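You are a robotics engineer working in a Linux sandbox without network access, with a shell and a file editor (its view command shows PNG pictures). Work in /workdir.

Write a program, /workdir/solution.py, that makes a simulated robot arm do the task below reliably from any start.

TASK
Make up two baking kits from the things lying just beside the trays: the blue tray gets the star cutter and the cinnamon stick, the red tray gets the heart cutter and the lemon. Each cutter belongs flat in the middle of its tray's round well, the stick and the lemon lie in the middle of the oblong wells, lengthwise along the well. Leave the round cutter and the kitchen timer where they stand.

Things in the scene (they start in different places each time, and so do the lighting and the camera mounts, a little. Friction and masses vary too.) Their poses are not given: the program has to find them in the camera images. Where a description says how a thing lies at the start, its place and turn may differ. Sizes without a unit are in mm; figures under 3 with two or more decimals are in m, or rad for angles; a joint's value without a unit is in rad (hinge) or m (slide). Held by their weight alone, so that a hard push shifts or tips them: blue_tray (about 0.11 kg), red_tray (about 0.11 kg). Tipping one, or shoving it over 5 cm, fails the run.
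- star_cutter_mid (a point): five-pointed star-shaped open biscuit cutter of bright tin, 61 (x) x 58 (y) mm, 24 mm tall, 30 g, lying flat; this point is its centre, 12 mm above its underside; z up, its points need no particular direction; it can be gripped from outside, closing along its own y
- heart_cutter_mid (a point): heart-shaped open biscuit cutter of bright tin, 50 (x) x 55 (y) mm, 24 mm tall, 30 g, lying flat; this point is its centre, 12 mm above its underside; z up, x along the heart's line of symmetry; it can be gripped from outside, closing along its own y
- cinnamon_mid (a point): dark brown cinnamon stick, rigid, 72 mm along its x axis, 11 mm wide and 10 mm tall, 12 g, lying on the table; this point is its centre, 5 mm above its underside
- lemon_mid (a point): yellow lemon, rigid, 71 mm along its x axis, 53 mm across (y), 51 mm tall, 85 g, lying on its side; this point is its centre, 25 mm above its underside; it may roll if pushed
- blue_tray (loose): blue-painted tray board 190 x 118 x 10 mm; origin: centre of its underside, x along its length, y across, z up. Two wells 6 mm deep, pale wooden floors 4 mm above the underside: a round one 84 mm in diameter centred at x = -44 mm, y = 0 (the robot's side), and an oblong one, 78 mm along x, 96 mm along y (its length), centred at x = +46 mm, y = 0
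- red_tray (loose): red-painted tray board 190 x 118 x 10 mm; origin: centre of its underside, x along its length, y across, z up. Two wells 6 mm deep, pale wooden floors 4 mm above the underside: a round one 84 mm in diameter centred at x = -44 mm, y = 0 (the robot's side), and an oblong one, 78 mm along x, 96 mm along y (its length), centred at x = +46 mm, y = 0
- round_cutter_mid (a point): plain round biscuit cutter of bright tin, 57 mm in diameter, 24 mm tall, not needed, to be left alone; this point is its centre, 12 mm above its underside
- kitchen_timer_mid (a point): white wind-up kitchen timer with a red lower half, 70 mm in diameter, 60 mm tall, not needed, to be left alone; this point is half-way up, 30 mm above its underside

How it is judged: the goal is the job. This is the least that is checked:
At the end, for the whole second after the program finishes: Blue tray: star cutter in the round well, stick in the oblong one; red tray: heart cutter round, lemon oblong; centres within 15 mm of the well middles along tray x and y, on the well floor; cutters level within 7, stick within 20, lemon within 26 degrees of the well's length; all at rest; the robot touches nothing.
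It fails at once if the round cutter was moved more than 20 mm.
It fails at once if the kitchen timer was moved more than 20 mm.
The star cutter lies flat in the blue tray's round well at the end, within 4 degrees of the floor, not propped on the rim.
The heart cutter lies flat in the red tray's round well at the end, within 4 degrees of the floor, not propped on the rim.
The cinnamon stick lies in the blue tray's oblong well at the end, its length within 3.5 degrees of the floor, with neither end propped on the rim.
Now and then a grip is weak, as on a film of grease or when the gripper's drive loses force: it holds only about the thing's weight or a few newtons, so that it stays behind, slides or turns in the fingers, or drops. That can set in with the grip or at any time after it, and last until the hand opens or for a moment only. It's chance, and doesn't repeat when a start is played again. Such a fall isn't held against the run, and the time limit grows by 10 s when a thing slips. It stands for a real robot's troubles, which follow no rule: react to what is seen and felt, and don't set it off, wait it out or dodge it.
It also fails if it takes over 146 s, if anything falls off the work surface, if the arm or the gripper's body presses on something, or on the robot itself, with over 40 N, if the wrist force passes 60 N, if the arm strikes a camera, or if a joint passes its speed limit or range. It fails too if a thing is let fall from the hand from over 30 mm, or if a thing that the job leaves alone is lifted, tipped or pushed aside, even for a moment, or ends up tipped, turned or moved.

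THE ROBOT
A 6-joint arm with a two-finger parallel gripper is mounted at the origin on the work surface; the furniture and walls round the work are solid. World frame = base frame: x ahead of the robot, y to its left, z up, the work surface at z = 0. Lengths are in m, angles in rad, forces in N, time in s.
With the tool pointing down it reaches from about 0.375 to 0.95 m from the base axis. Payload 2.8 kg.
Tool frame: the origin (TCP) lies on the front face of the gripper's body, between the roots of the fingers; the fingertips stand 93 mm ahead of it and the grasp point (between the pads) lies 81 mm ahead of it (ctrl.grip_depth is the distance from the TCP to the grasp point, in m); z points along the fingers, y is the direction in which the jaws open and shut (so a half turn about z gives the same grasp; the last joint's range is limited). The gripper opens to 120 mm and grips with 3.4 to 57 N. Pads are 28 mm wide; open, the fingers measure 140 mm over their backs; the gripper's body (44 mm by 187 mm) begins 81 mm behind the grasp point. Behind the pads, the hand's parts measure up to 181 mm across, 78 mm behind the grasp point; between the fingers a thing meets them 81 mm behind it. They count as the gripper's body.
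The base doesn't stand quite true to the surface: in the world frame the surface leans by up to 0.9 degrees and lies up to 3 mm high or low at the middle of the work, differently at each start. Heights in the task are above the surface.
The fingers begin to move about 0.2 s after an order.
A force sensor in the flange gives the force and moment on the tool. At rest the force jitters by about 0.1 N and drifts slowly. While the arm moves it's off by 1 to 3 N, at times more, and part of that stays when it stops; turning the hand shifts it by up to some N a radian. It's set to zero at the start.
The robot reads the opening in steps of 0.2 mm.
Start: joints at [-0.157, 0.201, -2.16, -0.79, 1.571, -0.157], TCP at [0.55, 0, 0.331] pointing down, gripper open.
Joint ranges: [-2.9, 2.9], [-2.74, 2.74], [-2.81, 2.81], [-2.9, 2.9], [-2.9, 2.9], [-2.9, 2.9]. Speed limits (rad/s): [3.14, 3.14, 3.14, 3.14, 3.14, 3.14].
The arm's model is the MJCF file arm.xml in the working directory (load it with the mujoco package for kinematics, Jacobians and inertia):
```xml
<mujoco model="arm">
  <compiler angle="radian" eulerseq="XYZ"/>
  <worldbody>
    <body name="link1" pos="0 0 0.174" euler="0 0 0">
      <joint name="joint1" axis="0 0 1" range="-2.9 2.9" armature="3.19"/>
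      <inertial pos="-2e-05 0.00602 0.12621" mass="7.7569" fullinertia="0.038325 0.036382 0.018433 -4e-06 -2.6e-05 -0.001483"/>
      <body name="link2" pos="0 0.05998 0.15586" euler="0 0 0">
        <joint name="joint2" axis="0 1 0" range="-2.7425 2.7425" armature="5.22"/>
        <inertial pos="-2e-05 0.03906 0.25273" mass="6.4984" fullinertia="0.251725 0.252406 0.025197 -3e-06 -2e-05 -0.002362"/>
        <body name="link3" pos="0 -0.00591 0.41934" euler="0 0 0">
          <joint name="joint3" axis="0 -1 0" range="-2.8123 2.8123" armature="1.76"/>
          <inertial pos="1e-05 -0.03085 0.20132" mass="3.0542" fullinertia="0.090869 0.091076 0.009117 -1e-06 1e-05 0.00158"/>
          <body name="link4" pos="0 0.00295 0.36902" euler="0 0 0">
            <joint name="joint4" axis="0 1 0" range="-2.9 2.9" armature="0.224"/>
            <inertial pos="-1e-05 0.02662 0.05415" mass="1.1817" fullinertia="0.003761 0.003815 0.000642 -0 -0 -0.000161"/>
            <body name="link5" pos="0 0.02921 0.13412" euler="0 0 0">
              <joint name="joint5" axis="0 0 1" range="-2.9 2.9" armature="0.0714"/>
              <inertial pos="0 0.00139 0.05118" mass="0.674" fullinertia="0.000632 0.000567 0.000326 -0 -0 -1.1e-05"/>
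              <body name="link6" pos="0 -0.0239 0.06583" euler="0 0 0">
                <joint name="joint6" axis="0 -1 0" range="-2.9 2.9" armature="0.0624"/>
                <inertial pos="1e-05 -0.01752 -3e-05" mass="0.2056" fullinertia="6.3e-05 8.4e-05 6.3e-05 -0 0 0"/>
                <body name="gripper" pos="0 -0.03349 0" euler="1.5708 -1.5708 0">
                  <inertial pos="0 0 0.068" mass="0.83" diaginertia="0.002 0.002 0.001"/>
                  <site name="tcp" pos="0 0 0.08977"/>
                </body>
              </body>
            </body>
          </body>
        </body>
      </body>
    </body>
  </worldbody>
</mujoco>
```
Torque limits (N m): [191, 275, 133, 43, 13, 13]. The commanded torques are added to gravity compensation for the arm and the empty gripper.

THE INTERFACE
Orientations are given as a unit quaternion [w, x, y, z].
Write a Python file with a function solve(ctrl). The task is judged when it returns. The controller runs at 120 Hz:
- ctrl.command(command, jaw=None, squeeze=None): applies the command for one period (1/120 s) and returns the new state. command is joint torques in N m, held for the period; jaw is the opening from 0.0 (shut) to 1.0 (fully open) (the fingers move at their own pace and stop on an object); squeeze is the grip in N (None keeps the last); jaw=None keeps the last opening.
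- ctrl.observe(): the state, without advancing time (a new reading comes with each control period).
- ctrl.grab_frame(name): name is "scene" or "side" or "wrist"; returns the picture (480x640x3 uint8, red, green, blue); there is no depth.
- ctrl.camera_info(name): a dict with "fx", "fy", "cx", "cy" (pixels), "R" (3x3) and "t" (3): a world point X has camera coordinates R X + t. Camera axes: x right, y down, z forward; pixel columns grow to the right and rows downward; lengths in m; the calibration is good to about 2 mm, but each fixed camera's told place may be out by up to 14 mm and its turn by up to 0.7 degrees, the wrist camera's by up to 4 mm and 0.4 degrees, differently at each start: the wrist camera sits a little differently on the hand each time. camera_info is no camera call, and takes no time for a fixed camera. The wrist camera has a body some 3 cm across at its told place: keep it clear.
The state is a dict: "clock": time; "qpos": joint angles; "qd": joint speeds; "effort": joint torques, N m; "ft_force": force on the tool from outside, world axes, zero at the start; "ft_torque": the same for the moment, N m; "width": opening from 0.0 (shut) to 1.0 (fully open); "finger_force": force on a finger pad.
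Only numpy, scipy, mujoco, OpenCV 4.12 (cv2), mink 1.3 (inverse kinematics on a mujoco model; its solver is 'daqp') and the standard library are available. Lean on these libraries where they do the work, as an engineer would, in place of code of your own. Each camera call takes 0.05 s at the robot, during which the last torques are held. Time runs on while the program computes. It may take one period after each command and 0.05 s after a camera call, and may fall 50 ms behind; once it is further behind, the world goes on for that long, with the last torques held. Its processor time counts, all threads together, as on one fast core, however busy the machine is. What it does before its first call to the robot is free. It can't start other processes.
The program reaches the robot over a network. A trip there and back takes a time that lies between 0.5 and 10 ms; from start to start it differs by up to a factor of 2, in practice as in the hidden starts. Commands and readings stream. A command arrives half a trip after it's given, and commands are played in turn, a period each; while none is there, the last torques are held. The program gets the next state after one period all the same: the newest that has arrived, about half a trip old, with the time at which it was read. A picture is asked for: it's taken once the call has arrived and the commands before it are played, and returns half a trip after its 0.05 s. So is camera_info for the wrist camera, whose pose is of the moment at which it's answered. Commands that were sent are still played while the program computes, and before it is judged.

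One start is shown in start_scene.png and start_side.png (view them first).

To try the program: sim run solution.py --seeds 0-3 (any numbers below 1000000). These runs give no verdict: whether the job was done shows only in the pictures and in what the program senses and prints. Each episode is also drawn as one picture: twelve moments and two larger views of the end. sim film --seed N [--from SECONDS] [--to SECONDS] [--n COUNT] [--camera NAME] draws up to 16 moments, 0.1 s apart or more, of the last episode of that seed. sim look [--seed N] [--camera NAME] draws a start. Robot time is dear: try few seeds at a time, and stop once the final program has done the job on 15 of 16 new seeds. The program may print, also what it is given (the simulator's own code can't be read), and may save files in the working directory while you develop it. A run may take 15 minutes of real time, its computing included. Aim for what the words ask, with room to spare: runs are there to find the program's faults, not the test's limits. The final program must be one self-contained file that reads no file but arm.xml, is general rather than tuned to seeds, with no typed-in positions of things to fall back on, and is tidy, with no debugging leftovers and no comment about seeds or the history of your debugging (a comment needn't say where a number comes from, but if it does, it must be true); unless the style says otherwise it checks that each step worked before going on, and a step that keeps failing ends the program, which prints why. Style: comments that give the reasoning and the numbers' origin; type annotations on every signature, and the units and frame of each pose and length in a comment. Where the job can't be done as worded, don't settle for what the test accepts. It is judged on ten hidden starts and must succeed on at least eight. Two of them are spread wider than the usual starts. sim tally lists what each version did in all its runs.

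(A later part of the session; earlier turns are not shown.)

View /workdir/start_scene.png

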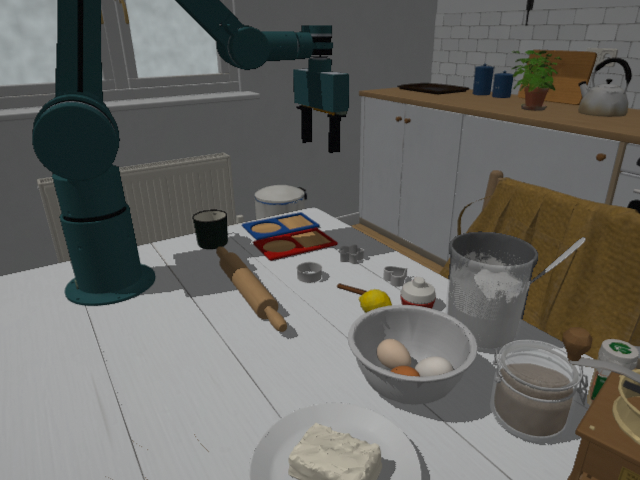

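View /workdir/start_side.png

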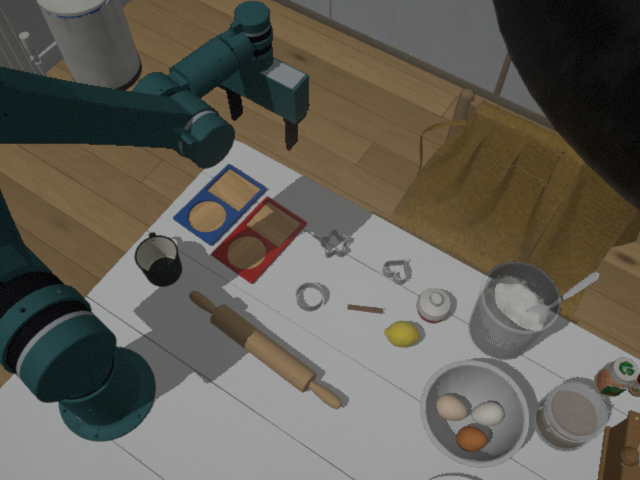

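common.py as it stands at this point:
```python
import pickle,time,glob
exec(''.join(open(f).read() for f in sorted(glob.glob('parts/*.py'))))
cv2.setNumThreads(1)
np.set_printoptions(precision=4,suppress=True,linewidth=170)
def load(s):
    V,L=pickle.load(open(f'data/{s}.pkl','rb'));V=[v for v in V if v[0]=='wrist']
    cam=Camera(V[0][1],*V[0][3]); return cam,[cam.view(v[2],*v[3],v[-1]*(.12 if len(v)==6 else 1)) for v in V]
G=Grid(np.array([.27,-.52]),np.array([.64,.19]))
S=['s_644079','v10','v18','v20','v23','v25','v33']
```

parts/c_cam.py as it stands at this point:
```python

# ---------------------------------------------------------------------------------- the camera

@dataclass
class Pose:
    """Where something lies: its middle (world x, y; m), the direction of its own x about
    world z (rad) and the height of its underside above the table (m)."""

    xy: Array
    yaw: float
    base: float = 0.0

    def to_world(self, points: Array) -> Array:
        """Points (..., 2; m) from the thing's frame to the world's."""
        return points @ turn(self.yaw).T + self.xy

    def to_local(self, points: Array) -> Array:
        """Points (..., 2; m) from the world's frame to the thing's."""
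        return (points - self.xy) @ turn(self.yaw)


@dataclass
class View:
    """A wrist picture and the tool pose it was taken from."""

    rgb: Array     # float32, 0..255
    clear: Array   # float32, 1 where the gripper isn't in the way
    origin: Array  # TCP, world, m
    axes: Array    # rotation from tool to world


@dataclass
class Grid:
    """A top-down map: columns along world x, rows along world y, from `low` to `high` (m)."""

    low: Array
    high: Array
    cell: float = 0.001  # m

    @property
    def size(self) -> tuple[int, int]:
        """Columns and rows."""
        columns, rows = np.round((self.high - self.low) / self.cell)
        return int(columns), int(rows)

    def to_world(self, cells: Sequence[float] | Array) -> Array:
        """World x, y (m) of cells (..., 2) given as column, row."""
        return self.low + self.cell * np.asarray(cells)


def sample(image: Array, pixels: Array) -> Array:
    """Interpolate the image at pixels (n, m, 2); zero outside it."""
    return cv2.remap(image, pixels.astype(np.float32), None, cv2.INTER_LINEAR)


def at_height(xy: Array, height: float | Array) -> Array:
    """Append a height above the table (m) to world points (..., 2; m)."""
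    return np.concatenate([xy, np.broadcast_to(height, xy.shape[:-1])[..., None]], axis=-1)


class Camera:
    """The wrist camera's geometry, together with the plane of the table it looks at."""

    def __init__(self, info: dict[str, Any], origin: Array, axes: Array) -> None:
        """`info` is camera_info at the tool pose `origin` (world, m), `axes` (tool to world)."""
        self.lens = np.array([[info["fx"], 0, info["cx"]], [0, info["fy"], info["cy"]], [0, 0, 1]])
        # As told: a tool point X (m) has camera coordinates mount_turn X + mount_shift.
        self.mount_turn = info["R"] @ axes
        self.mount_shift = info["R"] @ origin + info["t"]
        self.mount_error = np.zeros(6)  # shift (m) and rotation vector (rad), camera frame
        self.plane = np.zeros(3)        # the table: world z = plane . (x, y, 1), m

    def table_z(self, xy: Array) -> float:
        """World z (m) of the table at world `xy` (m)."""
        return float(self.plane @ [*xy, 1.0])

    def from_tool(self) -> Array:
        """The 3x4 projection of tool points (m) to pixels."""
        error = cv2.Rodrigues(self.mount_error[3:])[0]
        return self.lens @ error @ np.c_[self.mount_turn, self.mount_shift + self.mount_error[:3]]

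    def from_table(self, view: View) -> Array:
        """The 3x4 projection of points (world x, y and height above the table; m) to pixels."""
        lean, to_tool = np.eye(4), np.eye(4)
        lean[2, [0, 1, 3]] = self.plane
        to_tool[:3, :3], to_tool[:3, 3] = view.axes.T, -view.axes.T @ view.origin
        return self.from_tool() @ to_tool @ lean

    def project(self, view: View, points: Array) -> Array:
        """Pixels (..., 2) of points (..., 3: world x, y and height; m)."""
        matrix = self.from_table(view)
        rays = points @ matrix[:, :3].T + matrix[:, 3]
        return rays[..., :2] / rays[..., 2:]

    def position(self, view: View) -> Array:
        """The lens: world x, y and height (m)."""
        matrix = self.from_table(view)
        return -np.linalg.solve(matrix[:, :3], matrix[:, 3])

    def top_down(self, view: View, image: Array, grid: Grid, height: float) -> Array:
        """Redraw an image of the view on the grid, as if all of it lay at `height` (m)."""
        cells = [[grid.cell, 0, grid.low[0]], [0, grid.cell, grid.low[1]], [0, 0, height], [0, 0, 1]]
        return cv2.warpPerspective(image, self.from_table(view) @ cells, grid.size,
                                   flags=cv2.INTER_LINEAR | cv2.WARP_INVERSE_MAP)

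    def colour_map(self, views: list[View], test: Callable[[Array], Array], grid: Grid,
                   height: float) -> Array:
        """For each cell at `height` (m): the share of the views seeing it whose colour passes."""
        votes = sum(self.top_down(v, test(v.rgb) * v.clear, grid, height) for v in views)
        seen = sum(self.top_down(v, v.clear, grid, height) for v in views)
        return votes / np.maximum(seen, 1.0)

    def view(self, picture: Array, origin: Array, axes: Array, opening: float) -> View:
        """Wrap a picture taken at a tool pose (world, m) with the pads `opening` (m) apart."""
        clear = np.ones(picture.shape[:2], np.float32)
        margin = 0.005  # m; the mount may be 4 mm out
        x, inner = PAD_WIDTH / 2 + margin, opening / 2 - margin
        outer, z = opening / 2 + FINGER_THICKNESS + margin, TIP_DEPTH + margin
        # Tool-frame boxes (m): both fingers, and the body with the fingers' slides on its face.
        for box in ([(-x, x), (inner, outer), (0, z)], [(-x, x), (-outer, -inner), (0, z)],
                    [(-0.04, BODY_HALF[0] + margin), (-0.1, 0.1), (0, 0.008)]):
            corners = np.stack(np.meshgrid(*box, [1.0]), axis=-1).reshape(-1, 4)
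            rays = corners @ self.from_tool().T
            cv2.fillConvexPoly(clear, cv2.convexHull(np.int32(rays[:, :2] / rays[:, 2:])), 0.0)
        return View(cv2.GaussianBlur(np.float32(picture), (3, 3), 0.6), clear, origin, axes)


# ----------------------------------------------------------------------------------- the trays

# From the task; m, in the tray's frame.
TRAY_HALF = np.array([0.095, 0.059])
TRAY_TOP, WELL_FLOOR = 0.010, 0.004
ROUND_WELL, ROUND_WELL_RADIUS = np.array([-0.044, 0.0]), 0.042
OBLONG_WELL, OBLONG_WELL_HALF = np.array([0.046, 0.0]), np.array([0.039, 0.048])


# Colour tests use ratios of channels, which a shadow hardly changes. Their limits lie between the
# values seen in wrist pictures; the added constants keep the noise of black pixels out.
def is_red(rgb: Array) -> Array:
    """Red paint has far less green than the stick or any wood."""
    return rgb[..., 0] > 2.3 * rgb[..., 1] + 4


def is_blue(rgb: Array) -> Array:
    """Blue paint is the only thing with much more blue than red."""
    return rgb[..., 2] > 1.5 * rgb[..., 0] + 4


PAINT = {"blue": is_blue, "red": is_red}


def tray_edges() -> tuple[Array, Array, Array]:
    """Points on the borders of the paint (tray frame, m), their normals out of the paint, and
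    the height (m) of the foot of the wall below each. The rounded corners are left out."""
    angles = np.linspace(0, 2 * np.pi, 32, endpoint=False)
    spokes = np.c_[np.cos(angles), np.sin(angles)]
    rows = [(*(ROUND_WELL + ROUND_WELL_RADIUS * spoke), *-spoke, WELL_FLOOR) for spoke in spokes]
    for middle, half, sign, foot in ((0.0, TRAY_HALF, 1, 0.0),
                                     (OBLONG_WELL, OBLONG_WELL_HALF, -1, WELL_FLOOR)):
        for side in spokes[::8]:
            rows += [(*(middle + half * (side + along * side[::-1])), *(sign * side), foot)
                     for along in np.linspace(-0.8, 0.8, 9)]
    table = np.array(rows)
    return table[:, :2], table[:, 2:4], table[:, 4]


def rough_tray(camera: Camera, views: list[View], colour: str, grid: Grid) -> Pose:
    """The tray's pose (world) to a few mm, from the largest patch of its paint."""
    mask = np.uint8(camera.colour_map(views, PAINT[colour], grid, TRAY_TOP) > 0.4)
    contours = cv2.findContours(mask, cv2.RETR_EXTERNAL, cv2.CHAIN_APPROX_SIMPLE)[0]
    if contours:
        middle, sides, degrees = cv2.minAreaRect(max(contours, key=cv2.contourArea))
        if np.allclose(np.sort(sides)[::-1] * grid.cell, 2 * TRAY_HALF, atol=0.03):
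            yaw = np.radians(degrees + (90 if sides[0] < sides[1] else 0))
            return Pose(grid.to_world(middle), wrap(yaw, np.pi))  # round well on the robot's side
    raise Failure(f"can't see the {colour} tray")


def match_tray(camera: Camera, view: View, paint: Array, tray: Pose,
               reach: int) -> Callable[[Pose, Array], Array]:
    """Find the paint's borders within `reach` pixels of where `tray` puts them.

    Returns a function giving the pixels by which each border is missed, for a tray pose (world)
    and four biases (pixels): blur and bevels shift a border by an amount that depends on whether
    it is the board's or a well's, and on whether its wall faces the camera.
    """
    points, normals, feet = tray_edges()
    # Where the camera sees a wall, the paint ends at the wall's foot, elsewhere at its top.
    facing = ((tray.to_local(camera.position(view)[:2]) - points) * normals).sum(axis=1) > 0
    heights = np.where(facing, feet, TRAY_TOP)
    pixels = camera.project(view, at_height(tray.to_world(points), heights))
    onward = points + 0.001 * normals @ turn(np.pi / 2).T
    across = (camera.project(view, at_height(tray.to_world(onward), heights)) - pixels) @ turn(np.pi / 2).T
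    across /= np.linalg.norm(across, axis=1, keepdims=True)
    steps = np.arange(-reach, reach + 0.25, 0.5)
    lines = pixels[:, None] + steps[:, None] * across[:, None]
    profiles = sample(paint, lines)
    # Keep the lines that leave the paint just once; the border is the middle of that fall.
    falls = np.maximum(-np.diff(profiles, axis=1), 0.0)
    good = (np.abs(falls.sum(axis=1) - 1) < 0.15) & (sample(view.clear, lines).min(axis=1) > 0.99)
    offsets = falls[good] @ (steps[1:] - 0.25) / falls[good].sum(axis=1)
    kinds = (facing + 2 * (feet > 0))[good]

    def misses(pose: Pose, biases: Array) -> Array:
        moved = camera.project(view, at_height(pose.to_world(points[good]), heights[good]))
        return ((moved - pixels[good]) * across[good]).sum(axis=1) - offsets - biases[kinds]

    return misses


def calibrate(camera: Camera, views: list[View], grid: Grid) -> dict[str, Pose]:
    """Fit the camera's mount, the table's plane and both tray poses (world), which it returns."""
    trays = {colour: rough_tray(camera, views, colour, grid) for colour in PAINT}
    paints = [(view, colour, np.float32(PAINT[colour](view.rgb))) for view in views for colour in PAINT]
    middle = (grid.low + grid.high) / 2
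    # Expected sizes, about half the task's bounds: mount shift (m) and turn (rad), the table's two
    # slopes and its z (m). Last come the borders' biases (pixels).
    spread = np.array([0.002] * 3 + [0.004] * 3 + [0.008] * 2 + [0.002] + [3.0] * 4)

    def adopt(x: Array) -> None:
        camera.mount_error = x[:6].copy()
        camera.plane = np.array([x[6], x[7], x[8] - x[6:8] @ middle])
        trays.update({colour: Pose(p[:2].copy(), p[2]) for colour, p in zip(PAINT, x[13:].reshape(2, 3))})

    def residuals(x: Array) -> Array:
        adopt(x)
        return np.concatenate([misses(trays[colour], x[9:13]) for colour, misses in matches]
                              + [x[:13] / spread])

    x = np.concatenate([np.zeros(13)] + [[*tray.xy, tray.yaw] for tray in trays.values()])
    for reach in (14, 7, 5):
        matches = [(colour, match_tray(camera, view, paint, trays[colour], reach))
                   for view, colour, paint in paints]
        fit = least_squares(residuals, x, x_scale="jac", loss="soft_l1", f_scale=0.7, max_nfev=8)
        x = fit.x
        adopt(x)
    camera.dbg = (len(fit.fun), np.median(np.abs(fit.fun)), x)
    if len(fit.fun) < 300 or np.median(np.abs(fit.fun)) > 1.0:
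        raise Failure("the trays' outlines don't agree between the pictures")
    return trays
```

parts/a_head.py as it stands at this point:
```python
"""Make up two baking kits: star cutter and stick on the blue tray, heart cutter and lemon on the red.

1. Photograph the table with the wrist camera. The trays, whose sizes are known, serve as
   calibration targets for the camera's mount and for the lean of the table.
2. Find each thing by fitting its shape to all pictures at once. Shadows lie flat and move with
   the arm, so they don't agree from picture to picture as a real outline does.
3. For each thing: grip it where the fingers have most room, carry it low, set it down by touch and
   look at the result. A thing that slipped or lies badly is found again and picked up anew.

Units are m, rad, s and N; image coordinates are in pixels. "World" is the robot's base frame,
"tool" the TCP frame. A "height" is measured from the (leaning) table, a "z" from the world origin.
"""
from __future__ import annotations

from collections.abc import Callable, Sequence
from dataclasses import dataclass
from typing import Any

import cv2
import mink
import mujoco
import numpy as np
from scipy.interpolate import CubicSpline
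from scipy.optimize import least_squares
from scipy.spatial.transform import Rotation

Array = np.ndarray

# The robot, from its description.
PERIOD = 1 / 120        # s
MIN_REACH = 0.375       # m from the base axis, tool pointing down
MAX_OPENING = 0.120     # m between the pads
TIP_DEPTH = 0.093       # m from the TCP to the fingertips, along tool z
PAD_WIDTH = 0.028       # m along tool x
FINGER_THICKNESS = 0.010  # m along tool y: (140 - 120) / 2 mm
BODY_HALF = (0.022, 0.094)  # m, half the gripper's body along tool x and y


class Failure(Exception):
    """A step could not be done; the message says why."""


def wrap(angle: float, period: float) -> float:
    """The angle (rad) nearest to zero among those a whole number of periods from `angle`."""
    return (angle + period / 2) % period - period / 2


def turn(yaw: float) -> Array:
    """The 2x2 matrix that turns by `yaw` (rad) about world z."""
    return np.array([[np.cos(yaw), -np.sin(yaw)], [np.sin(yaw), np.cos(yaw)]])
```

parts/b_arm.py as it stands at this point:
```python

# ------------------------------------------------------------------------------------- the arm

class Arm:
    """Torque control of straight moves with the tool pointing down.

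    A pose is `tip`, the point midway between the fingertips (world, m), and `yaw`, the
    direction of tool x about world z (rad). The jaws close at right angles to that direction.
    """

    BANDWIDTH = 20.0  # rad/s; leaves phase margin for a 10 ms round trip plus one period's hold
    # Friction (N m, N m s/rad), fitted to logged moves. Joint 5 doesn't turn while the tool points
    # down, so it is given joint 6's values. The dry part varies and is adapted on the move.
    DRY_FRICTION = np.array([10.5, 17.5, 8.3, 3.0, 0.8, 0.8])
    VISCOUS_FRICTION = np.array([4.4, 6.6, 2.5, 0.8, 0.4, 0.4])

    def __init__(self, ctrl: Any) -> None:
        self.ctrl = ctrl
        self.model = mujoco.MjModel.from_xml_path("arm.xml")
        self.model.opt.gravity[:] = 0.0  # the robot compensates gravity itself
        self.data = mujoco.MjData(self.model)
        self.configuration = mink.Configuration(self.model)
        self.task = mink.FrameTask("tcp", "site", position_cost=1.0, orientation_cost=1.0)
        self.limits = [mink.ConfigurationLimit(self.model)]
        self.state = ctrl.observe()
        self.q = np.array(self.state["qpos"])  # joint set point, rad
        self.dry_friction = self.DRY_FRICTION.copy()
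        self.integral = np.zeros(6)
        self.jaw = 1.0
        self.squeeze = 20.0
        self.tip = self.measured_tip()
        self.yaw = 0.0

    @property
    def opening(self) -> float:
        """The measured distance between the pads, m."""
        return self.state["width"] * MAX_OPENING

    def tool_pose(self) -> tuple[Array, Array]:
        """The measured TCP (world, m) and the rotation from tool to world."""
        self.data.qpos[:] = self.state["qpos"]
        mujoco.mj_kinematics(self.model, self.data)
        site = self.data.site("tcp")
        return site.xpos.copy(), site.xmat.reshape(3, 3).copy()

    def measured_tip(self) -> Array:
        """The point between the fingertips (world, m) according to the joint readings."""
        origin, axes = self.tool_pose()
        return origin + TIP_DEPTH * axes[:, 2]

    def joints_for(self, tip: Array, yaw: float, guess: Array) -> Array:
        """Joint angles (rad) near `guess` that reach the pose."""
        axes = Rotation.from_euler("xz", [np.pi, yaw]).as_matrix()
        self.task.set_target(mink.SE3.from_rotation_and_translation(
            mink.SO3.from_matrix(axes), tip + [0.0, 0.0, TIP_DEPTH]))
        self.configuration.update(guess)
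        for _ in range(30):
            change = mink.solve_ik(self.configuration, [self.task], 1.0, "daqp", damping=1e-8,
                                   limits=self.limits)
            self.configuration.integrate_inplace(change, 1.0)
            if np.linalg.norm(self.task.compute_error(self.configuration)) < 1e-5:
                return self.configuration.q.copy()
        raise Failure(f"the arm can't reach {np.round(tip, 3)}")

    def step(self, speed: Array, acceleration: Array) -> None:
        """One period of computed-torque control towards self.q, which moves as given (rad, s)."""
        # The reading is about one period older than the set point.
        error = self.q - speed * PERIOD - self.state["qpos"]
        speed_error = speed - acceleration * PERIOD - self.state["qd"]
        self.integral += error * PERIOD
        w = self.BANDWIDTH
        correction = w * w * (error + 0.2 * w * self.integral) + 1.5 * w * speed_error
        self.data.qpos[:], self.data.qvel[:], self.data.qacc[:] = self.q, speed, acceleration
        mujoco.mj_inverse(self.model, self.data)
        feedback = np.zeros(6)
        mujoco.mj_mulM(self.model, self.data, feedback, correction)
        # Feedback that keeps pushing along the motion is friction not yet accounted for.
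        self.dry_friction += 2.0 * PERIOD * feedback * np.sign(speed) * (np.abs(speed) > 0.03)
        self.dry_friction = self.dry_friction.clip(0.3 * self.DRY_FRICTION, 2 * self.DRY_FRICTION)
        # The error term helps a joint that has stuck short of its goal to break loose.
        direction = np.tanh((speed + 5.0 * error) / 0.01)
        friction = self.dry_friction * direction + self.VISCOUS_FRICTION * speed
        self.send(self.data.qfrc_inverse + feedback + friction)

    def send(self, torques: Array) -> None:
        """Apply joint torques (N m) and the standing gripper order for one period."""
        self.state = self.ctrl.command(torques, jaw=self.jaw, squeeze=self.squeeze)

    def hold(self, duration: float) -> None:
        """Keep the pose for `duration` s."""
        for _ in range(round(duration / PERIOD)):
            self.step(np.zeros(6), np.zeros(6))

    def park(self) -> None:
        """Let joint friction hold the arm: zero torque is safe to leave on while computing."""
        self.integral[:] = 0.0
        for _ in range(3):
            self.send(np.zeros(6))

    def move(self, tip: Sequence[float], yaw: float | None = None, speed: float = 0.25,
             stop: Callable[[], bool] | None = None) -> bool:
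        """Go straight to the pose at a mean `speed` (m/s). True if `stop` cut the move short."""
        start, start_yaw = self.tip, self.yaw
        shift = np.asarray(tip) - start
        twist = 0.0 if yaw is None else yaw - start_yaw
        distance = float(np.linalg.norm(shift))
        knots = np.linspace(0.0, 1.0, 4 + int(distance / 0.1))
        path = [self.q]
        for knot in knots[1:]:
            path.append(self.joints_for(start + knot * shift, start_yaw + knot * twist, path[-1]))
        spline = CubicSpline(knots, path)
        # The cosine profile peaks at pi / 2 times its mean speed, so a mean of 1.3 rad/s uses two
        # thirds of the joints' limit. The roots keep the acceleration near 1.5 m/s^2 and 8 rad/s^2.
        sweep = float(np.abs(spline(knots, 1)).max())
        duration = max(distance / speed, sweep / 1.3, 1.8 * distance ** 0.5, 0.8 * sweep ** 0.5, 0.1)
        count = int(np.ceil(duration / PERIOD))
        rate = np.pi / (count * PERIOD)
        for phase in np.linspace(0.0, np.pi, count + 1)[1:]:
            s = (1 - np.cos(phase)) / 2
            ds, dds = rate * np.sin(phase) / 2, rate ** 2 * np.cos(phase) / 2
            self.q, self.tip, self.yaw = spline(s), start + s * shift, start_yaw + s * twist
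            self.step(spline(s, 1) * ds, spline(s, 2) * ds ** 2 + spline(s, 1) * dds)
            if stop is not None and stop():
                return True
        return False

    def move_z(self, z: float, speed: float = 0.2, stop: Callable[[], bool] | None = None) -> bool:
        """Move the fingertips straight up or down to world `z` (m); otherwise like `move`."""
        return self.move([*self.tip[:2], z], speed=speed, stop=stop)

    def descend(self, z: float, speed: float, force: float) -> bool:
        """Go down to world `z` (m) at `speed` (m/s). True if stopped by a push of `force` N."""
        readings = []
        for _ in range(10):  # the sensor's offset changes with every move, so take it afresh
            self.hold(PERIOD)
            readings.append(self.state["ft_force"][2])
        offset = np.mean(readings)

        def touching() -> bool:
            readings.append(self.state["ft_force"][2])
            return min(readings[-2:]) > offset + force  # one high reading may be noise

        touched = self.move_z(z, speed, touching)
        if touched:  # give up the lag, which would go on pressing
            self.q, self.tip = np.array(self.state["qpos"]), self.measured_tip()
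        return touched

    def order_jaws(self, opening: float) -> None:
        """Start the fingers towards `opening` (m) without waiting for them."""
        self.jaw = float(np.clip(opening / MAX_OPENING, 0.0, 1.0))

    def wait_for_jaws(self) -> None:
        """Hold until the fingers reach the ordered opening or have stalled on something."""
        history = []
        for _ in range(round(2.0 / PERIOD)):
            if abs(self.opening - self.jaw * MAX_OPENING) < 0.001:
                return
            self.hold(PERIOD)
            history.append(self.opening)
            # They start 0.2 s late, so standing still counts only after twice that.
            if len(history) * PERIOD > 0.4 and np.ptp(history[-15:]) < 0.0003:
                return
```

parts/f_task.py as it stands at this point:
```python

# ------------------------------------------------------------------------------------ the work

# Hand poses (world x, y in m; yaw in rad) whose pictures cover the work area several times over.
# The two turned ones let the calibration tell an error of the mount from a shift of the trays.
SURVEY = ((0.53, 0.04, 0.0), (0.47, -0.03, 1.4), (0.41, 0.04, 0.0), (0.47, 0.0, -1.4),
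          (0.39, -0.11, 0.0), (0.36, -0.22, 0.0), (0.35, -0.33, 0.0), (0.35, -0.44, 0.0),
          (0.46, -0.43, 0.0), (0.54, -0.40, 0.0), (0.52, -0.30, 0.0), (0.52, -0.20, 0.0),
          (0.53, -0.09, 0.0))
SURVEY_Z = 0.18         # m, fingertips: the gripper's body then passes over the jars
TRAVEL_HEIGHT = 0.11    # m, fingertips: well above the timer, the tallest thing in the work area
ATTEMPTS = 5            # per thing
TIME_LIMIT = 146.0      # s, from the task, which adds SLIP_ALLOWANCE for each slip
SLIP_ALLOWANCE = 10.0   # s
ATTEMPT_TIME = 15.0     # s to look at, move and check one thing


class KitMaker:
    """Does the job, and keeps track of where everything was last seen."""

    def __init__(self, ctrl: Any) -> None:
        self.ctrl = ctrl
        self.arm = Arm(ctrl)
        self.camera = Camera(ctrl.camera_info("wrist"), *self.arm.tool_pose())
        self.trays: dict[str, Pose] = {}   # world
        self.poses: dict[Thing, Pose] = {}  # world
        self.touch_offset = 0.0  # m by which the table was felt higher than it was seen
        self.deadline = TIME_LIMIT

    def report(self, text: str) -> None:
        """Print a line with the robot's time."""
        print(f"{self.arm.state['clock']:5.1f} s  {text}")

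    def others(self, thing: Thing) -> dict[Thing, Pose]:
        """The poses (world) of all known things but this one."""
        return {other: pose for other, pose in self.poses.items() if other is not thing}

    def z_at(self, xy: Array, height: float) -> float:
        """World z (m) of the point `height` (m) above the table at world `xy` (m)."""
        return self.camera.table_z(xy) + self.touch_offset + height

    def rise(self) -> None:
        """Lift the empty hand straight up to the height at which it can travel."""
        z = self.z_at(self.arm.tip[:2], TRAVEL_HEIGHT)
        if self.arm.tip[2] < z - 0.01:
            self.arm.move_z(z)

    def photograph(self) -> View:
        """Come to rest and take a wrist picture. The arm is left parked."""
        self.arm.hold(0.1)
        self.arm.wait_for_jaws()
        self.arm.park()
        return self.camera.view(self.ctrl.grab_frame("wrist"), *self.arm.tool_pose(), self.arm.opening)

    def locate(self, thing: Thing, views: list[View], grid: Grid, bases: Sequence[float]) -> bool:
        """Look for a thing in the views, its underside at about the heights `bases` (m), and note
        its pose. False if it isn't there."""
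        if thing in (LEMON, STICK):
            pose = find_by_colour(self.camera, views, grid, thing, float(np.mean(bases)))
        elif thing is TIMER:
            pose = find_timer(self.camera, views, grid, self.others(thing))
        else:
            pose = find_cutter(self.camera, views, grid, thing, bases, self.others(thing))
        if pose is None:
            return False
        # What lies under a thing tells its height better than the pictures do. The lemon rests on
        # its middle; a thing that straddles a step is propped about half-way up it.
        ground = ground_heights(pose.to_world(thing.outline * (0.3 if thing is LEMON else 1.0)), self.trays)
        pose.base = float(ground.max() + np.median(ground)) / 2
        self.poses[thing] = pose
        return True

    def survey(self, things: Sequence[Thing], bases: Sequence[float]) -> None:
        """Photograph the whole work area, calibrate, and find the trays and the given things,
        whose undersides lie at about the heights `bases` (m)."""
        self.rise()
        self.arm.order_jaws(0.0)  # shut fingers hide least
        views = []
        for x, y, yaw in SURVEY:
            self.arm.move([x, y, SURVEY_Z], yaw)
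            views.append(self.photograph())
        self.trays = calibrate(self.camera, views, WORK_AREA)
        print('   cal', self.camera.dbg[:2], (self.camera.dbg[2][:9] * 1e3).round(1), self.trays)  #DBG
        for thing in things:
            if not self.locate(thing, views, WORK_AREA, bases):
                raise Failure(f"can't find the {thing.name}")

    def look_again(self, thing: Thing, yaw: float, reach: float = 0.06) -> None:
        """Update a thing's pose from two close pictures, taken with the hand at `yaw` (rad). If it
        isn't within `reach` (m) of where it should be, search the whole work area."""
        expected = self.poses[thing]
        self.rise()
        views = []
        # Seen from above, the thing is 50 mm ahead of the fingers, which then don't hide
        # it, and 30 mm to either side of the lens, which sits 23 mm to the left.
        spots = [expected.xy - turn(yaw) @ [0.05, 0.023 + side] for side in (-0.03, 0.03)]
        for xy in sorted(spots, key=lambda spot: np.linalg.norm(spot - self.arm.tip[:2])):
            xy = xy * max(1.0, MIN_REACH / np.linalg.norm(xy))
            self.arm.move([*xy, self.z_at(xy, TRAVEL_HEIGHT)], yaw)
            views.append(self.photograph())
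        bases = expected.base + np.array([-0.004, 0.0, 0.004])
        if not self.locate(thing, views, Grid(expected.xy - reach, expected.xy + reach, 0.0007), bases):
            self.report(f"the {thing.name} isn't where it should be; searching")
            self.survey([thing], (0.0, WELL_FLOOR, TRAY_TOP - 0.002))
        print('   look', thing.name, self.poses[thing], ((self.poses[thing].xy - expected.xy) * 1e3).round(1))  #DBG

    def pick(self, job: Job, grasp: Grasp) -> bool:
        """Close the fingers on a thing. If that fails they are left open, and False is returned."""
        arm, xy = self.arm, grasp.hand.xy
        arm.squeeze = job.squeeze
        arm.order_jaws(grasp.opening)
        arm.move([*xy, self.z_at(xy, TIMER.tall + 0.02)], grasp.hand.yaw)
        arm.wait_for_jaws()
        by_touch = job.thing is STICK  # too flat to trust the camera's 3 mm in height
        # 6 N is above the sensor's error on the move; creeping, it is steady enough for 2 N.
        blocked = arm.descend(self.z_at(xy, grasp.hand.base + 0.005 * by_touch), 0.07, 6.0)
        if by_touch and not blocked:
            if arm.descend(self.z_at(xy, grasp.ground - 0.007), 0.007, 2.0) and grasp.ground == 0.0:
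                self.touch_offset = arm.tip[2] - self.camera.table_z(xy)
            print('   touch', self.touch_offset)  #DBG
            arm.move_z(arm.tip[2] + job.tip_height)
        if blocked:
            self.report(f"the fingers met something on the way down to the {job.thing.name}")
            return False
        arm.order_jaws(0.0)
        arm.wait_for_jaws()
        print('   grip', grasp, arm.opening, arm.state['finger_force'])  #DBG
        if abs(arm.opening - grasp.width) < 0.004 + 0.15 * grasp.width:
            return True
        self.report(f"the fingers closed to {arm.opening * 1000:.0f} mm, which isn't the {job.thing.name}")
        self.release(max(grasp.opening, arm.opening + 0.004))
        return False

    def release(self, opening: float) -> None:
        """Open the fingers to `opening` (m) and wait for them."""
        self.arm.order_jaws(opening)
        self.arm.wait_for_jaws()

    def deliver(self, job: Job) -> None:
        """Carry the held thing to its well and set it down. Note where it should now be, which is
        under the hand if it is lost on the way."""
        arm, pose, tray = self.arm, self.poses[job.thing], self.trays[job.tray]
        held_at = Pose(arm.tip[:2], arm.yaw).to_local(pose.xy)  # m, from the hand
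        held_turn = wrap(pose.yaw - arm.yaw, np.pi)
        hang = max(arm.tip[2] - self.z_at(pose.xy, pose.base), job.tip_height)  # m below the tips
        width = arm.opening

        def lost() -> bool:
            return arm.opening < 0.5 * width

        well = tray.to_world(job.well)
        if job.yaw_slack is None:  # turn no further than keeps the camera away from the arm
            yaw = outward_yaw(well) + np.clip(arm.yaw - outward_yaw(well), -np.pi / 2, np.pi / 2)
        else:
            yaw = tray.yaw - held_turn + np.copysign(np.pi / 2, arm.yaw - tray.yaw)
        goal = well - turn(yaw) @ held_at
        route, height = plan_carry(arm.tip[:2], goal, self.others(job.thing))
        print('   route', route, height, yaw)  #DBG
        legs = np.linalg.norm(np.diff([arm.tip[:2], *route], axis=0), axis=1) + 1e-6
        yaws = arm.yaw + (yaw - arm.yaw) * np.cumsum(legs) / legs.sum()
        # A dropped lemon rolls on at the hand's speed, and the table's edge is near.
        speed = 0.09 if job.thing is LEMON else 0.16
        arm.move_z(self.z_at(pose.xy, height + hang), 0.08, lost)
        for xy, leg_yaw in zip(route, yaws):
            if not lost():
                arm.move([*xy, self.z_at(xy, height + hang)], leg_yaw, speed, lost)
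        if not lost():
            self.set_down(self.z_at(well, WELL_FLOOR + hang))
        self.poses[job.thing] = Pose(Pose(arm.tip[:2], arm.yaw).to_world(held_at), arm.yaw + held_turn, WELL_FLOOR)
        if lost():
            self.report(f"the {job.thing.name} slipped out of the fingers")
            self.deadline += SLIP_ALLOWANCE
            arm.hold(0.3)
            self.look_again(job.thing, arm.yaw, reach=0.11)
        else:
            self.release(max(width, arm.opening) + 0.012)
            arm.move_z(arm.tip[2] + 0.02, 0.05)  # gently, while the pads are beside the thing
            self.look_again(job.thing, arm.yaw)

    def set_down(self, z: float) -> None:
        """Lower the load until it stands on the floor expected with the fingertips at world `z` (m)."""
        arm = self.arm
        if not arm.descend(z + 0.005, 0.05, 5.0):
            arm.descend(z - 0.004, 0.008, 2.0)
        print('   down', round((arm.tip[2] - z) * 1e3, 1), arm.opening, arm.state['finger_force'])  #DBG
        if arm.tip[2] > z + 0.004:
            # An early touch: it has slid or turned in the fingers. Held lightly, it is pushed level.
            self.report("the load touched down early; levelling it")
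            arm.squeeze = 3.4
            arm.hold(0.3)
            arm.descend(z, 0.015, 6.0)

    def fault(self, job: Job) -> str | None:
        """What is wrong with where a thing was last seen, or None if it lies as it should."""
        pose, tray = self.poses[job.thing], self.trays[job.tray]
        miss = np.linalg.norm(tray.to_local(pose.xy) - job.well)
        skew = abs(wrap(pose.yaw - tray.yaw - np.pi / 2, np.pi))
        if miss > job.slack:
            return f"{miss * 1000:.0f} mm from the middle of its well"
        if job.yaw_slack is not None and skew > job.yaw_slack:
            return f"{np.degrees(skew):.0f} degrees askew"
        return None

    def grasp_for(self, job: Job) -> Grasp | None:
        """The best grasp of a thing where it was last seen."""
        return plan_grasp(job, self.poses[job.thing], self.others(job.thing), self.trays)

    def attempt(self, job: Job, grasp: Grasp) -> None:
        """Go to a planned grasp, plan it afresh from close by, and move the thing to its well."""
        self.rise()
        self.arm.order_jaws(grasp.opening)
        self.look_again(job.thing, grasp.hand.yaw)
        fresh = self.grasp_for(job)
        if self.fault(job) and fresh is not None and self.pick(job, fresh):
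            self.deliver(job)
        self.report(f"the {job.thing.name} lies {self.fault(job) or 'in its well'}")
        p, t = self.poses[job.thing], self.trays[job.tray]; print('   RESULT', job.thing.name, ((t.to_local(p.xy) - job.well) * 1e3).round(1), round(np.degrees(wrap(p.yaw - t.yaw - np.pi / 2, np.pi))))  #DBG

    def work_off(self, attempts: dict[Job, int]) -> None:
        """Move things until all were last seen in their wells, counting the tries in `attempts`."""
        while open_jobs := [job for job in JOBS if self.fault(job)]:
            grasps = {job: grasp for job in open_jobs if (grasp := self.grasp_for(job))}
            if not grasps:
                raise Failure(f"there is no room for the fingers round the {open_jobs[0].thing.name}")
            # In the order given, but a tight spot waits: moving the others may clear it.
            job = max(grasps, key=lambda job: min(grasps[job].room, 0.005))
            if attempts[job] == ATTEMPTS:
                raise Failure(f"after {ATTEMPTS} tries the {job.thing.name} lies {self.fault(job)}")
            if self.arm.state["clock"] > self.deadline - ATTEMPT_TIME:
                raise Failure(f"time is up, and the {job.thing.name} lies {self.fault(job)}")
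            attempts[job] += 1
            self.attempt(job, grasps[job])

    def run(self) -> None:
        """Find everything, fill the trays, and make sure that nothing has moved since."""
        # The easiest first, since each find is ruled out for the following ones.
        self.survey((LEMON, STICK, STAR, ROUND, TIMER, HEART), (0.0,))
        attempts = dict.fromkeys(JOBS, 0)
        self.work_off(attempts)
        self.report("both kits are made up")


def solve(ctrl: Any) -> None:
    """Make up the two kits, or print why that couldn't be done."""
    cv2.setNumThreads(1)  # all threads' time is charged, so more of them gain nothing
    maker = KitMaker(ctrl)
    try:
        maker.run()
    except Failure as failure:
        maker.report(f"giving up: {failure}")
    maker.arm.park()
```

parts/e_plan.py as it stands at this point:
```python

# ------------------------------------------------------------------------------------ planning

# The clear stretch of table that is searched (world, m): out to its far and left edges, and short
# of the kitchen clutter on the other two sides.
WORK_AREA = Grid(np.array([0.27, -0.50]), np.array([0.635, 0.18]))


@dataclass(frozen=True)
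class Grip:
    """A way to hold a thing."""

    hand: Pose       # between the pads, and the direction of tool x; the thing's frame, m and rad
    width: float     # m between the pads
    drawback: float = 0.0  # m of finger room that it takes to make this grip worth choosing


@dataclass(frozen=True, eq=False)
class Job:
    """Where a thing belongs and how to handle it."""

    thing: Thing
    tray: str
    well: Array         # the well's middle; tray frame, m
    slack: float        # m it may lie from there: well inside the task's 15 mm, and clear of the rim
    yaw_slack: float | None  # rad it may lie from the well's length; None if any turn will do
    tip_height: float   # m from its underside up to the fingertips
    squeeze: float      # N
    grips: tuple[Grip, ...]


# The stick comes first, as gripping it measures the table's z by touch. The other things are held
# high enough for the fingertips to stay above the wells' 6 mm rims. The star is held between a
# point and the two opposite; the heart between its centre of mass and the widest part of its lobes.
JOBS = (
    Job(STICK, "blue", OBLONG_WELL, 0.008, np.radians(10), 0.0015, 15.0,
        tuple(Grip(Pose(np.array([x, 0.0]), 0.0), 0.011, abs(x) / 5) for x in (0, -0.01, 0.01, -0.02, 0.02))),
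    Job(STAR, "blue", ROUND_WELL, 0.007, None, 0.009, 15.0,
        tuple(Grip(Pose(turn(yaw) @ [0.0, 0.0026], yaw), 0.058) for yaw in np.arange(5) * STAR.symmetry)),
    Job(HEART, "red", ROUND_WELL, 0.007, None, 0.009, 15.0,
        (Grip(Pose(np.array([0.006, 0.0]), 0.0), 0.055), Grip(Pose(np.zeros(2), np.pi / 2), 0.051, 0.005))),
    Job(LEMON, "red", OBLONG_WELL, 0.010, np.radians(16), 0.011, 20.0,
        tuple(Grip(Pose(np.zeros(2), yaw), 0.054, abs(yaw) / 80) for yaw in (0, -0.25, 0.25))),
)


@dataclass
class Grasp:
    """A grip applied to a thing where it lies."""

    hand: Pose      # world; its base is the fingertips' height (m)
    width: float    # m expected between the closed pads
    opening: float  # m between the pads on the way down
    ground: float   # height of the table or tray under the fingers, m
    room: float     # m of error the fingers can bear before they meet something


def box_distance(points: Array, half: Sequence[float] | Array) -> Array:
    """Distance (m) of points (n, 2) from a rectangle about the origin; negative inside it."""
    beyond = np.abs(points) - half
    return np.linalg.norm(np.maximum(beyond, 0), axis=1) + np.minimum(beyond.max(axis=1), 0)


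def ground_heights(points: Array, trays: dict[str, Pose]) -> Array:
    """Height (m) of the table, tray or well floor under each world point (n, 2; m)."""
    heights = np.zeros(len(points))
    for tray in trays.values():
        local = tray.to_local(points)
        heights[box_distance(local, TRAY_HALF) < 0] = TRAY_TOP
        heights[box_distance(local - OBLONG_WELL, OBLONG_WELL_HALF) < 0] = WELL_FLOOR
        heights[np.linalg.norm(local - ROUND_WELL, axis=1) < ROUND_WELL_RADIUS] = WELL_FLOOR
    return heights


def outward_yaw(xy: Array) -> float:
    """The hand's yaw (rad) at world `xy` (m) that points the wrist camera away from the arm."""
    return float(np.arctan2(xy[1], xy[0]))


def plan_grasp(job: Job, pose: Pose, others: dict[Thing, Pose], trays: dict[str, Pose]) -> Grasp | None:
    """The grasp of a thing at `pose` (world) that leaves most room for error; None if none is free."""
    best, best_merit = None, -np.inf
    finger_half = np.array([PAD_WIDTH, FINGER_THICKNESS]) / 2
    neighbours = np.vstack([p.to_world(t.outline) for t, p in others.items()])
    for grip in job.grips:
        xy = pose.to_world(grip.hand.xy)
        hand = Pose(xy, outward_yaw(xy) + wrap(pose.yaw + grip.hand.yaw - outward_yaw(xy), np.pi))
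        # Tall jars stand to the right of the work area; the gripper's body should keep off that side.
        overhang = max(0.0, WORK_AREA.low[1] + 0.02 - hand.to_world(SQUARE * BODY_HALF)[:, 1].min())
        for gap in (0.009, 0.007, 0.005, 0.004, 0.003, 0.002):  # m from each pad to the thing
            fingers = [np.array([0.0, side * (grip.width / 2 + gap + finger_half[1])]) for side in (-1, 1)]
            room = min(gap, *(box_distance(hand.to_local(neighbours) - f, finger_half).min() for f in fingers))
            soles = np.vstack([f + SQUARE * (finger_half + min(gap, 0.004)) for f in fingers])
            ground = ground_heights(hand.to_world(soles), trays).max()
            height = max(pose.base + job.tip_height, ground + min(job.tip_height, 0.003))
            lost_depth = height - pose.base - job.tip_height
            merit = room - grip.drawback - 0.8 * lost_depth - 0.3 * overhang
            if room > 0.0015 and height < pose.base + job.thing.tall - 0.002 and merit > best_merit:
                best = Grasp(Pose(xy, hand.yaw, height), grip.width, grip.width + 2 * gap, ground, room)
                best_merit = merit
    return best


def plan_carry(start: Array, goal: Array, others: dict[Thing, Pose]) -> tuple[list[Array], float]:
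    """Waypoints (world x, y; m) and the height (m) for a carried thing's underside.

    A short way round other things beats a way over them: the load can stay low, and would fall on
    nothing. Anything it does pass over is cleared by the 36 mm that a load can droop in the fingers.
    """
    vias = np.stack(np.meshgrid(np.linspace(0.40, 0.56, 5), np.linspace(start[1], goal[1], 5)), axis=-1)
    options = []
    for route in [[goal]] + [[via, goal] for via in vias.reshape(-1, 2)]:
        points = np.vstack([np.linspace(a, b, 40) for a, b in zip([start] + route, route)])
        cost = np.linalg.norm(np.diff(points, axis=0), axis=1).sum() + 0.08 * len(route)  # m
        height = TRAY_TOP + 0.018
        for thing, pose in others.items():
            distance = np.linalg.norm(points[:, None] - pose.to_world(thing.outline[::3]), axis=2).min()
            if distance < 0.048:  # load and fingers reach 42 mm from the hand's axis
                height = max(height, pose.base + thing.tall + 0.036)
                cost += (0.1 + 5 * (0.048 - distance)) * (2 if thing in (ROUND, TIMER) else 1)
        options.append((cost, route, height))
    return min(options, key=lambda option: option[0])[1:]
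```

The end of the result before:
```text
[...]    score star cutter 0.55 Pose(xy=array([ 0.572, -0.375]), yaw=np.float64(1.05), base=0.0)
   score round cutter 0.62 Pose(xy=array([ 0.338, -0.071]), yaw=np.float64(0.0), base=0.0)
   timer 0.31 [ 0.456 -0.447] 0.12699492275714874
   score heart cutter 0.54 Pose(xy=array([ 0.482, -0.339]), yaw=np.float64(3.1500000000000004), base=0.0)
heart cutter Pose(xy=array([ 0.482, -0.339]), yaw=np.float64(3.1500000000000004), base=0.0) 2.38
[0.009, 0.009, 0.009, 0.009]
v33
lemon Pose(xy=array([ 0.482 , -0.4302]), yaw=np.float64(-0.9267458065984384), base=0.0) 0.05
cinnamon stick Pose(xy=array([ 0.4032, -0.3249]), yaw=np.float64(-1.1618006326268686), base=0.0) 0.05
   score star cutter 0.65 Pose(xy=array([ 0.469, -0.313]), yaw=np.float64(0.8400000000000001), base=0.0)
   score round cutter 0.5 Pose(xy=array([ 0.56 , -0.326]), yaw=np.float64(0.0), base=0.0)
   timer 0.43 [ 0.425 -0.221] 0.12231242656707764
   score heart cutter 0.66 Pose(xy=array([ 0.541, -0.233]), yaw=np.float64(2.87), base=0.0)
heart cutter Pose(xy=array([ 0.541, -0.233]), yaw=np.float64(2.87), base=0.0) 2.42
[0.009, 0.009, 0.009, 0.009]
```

```bash
cd /workdir; cat > ed.py <<'E'
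def ed(f,*prs):
    s=open(f).read()
    for a,b in prs:
        assert a in s,a
        s=s.replace(a,b)
    open(f,'w').write(s)
E
python3 - <<'E'
from ed import ed
ed('parts/c_cam.py',("        return View(cv2.GaussianBlur(np.float32(picture), (3, 3), 0.6), clear, origin, axes)",
'''        # Take the light's tint out: most of the nearly grey pixels show the white table.
        pixels = np.float32(picture[::4, ::4][clear[::4, ::4] > 0])
        greys = pixels[pixels.min(axis=1) > 0.75 * pixels.max(axis=1)]
        white = greys.mean(axis=0) if len(greys) > 500 else np.ones(3, np.float32)
        rgb = cv2.GaussianBlur(picture * (white.mean() / white), (3, 3), 0.6)
        return View(rgb, clear, origin, axes)'''))
ed('parts/a_head.py',("MIN_REACH = 0.375       # m from the base axis, tool pointing down\n",""))
ed('parts/b_arm.py',("class Arm:",'''MIN_REACH = 0.36  # m from the base axis; with the tool down, joint 3 meets its limit at up to 0.35


def within_reach(point: Array) -> Array:
    """The world point (m), pushed out from the base axis if it is too near for the arm."""
    stretch = max(1.0, MIN_REACH / np.linalg.norm(point[:2]))
    return point * [stretch, stretch, 1.0]


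class Arm:'''),
("shift = np.asarray(tip) - start","shift = within_reach(np.asarray(tip)) - start"),
("            path.append(self.joints_for(start + knot * shift, start_yaw","            point = within_reach(start + knot * shift)\n            path.append(self.joints_for(point, start_yaw"),
("self.q, self.tip, self.yaw = spline(s), start + s * shift, start_yaw","self.q = spline(s)\n            self.tip, self.yaw = within_reach(start + s * shift), start_yaw"))
ed('parts/f_task.py',("            xy = xy * max(1.0, MIN_REACH / np.linalg.norm(xy))\n",""))
ed('parts/e_plan.py',("    best, best_merit = None","    if np.linalg.norm(pose.xy) < MIN_REACH:\n        return None\n    best, best_merit = None"))
E
cat > t2.py <<'E'
from common import *
R=[]
for s in S:
    k=KitMaker.__new__(KitMaker);k.camera,vs=load(s);k.poses={};k.trays=calibrate(k.camera,vs,WORK_AREA);print(s)
    for th in (LEMON, STICK): k.locate(th,vs,WORK_AREA,(0.,))
    def st(n,pts,h):
        c=np.vstack([sample(v.rgb,p)[sample(v.clear,p)>.99] for v in vs for p in [k.camera.project(v,at_height(pts,h))[None]]])+.1
        print('  ',n,'R/G',np.percentile(c[:,0]/c[:,1],[3,20,50,80,97]).round(2),'G/B',np.percentile(c[:,1]/c[:,2],[3,20,50,80,97]).round(2))
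    for th,p in k.poses.items(): st(th.name[:5],np.vstack([p.to_world(th.outline*f) for f in (.2,.4,.6,.8)]),th.tall/2)
    st('wood ',np.vstack([t.to_world(w+CIRCLE*r) for t in k.trays.values() for w in (ROUND_WELL,OBLONG_WELL) for r in (.01,.02,.03)]),.004)
    st('red  ',k.trays['red'].to_world(ROUND_WELL+CIRCLE*.046),.01)
    R.append(np.uint8(255*np.dstack([k.camera.colour_map(vs,f,WORK_AREA,h) for f,h in ((is_red,.01),(is_yellow,.025),(is_brown,.005))]).clip(0,1)))
R.append(R[0]*0)
cv2.imwrite('pics/m.png',np.vstack([np.hstack(R[:4]),np.hstack(R[4:])]))
E
OMP_NUM_THREADS=1 python3 t2.py
```

View /workdir/pics/m.png

```text
s_644079
   wood  R/G [1.08 1.12 1.2  1.25 1.27] G/B [1.35 1.37 1.38 1.39 1.4 ]
   red   R/G [3.15 3.43 3.7  4.28 4.83] G/B [1.03 1.08 1.13 1.17 1.23]
v10
   lemon R/G [1.06 1.1  1.12 1.15 1.17] G/B [2.05 2.15 2.26 2.36 2.62]
   cinna R/G [1.21 1.47 1.54 1.61 1.75] G/B [1.15 1.41 1.53 1.7  2.05]
   wood  R/G [1.24 1.24 1.25 1.26 1.27] G/B [1.35 1.36 1.38 1.39 1.43]
   red   R/G [3.79 3.99 4.21 4.63 6.52] G/B [0.95 1.05 1.1  1.16 1.35]
v18
   lemon R/G [1.07 1.1  1.12 1.15 1.17] G/B [2.03 2.14 2.26 2.41 2.71]
   cinna R/G [1.26 1.46 1.5  1.55 1.7 ] G/B [1.18 1.41 1.49 1.59 1.93]
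   wood  R/G [1.18 1.19 1.19 1.2  1.21] G/B [1.35 1.36 1.38 1.39 1.44]
   red   R/G [3.6  3.75 3.9  4.07 4.55] G/B [1.   1.05 1.08 1.12 1.19]
v20
   wood  R/G [1.21 1.22 1.23 1.24 1.25] G/B [1.35 1.36 1.37 1.39 1.42]
   red   R/G [2.84 3.03 3.25 3.84 4.33] G/B [1.03 1.07 1.12 1.17 1.24]
v23
   lemon R/G [1.07 1.1  1.13 1.15 1.17] G/B [2.02 2.14 2.25 2.36 2.74]
   cinna R/G [1.29 1.47 1.51 1.57 1.73] G/B [1.19 1.41 1.49 1.59 1.81]
   wood  R/G [1.19 1.2  1.2  1.21 1.22] G/B [1.37 1.38 1.39 1.41 1.43]
   red   R/G [3.62 3.78 4.01 4.32 5.17] G/B [0.96 1.04 1.09 1.14 1.27]
v25
   lemon R/G [1.05 1.07 1.11 1.14 1.17] G/B [1.99 2.09 2.25 2.39 2.56]
   cinna R/G [1.11 1.48 1.54 1.6  1.78] G/B [1.08 1.43 1.54 1.67 2.03]
   wood  R/G [1.26 1.27 1.27 1.28 1.29] G/B [1.32 1.33 1.34 1.35 1.36]
   red   R/G [3.92 4.27 4.6  4.98 5.74] G/B [0.95 1.02 1.08 1.14 1.25]
v33
   lemon R/G [1.01 1.03 1.08 1.11 1.13] G/B [2.08 2.19 2.36 2.51 2.78]
   cinna R/G [1.21 1.42 1.48 1.53 1.61] G/B [1.14 1.4  1.51 1.63 1.84]
   wood  R/G [1.15 1.18 1.19 1.2  1.21] G/B [1.33 1.34 1.35 1.36 1.38]
   red   R/G [3.75 3.9  4.06 4.24 4.89] G/B [1.   1.04 1.07 1.1  1.17]
```

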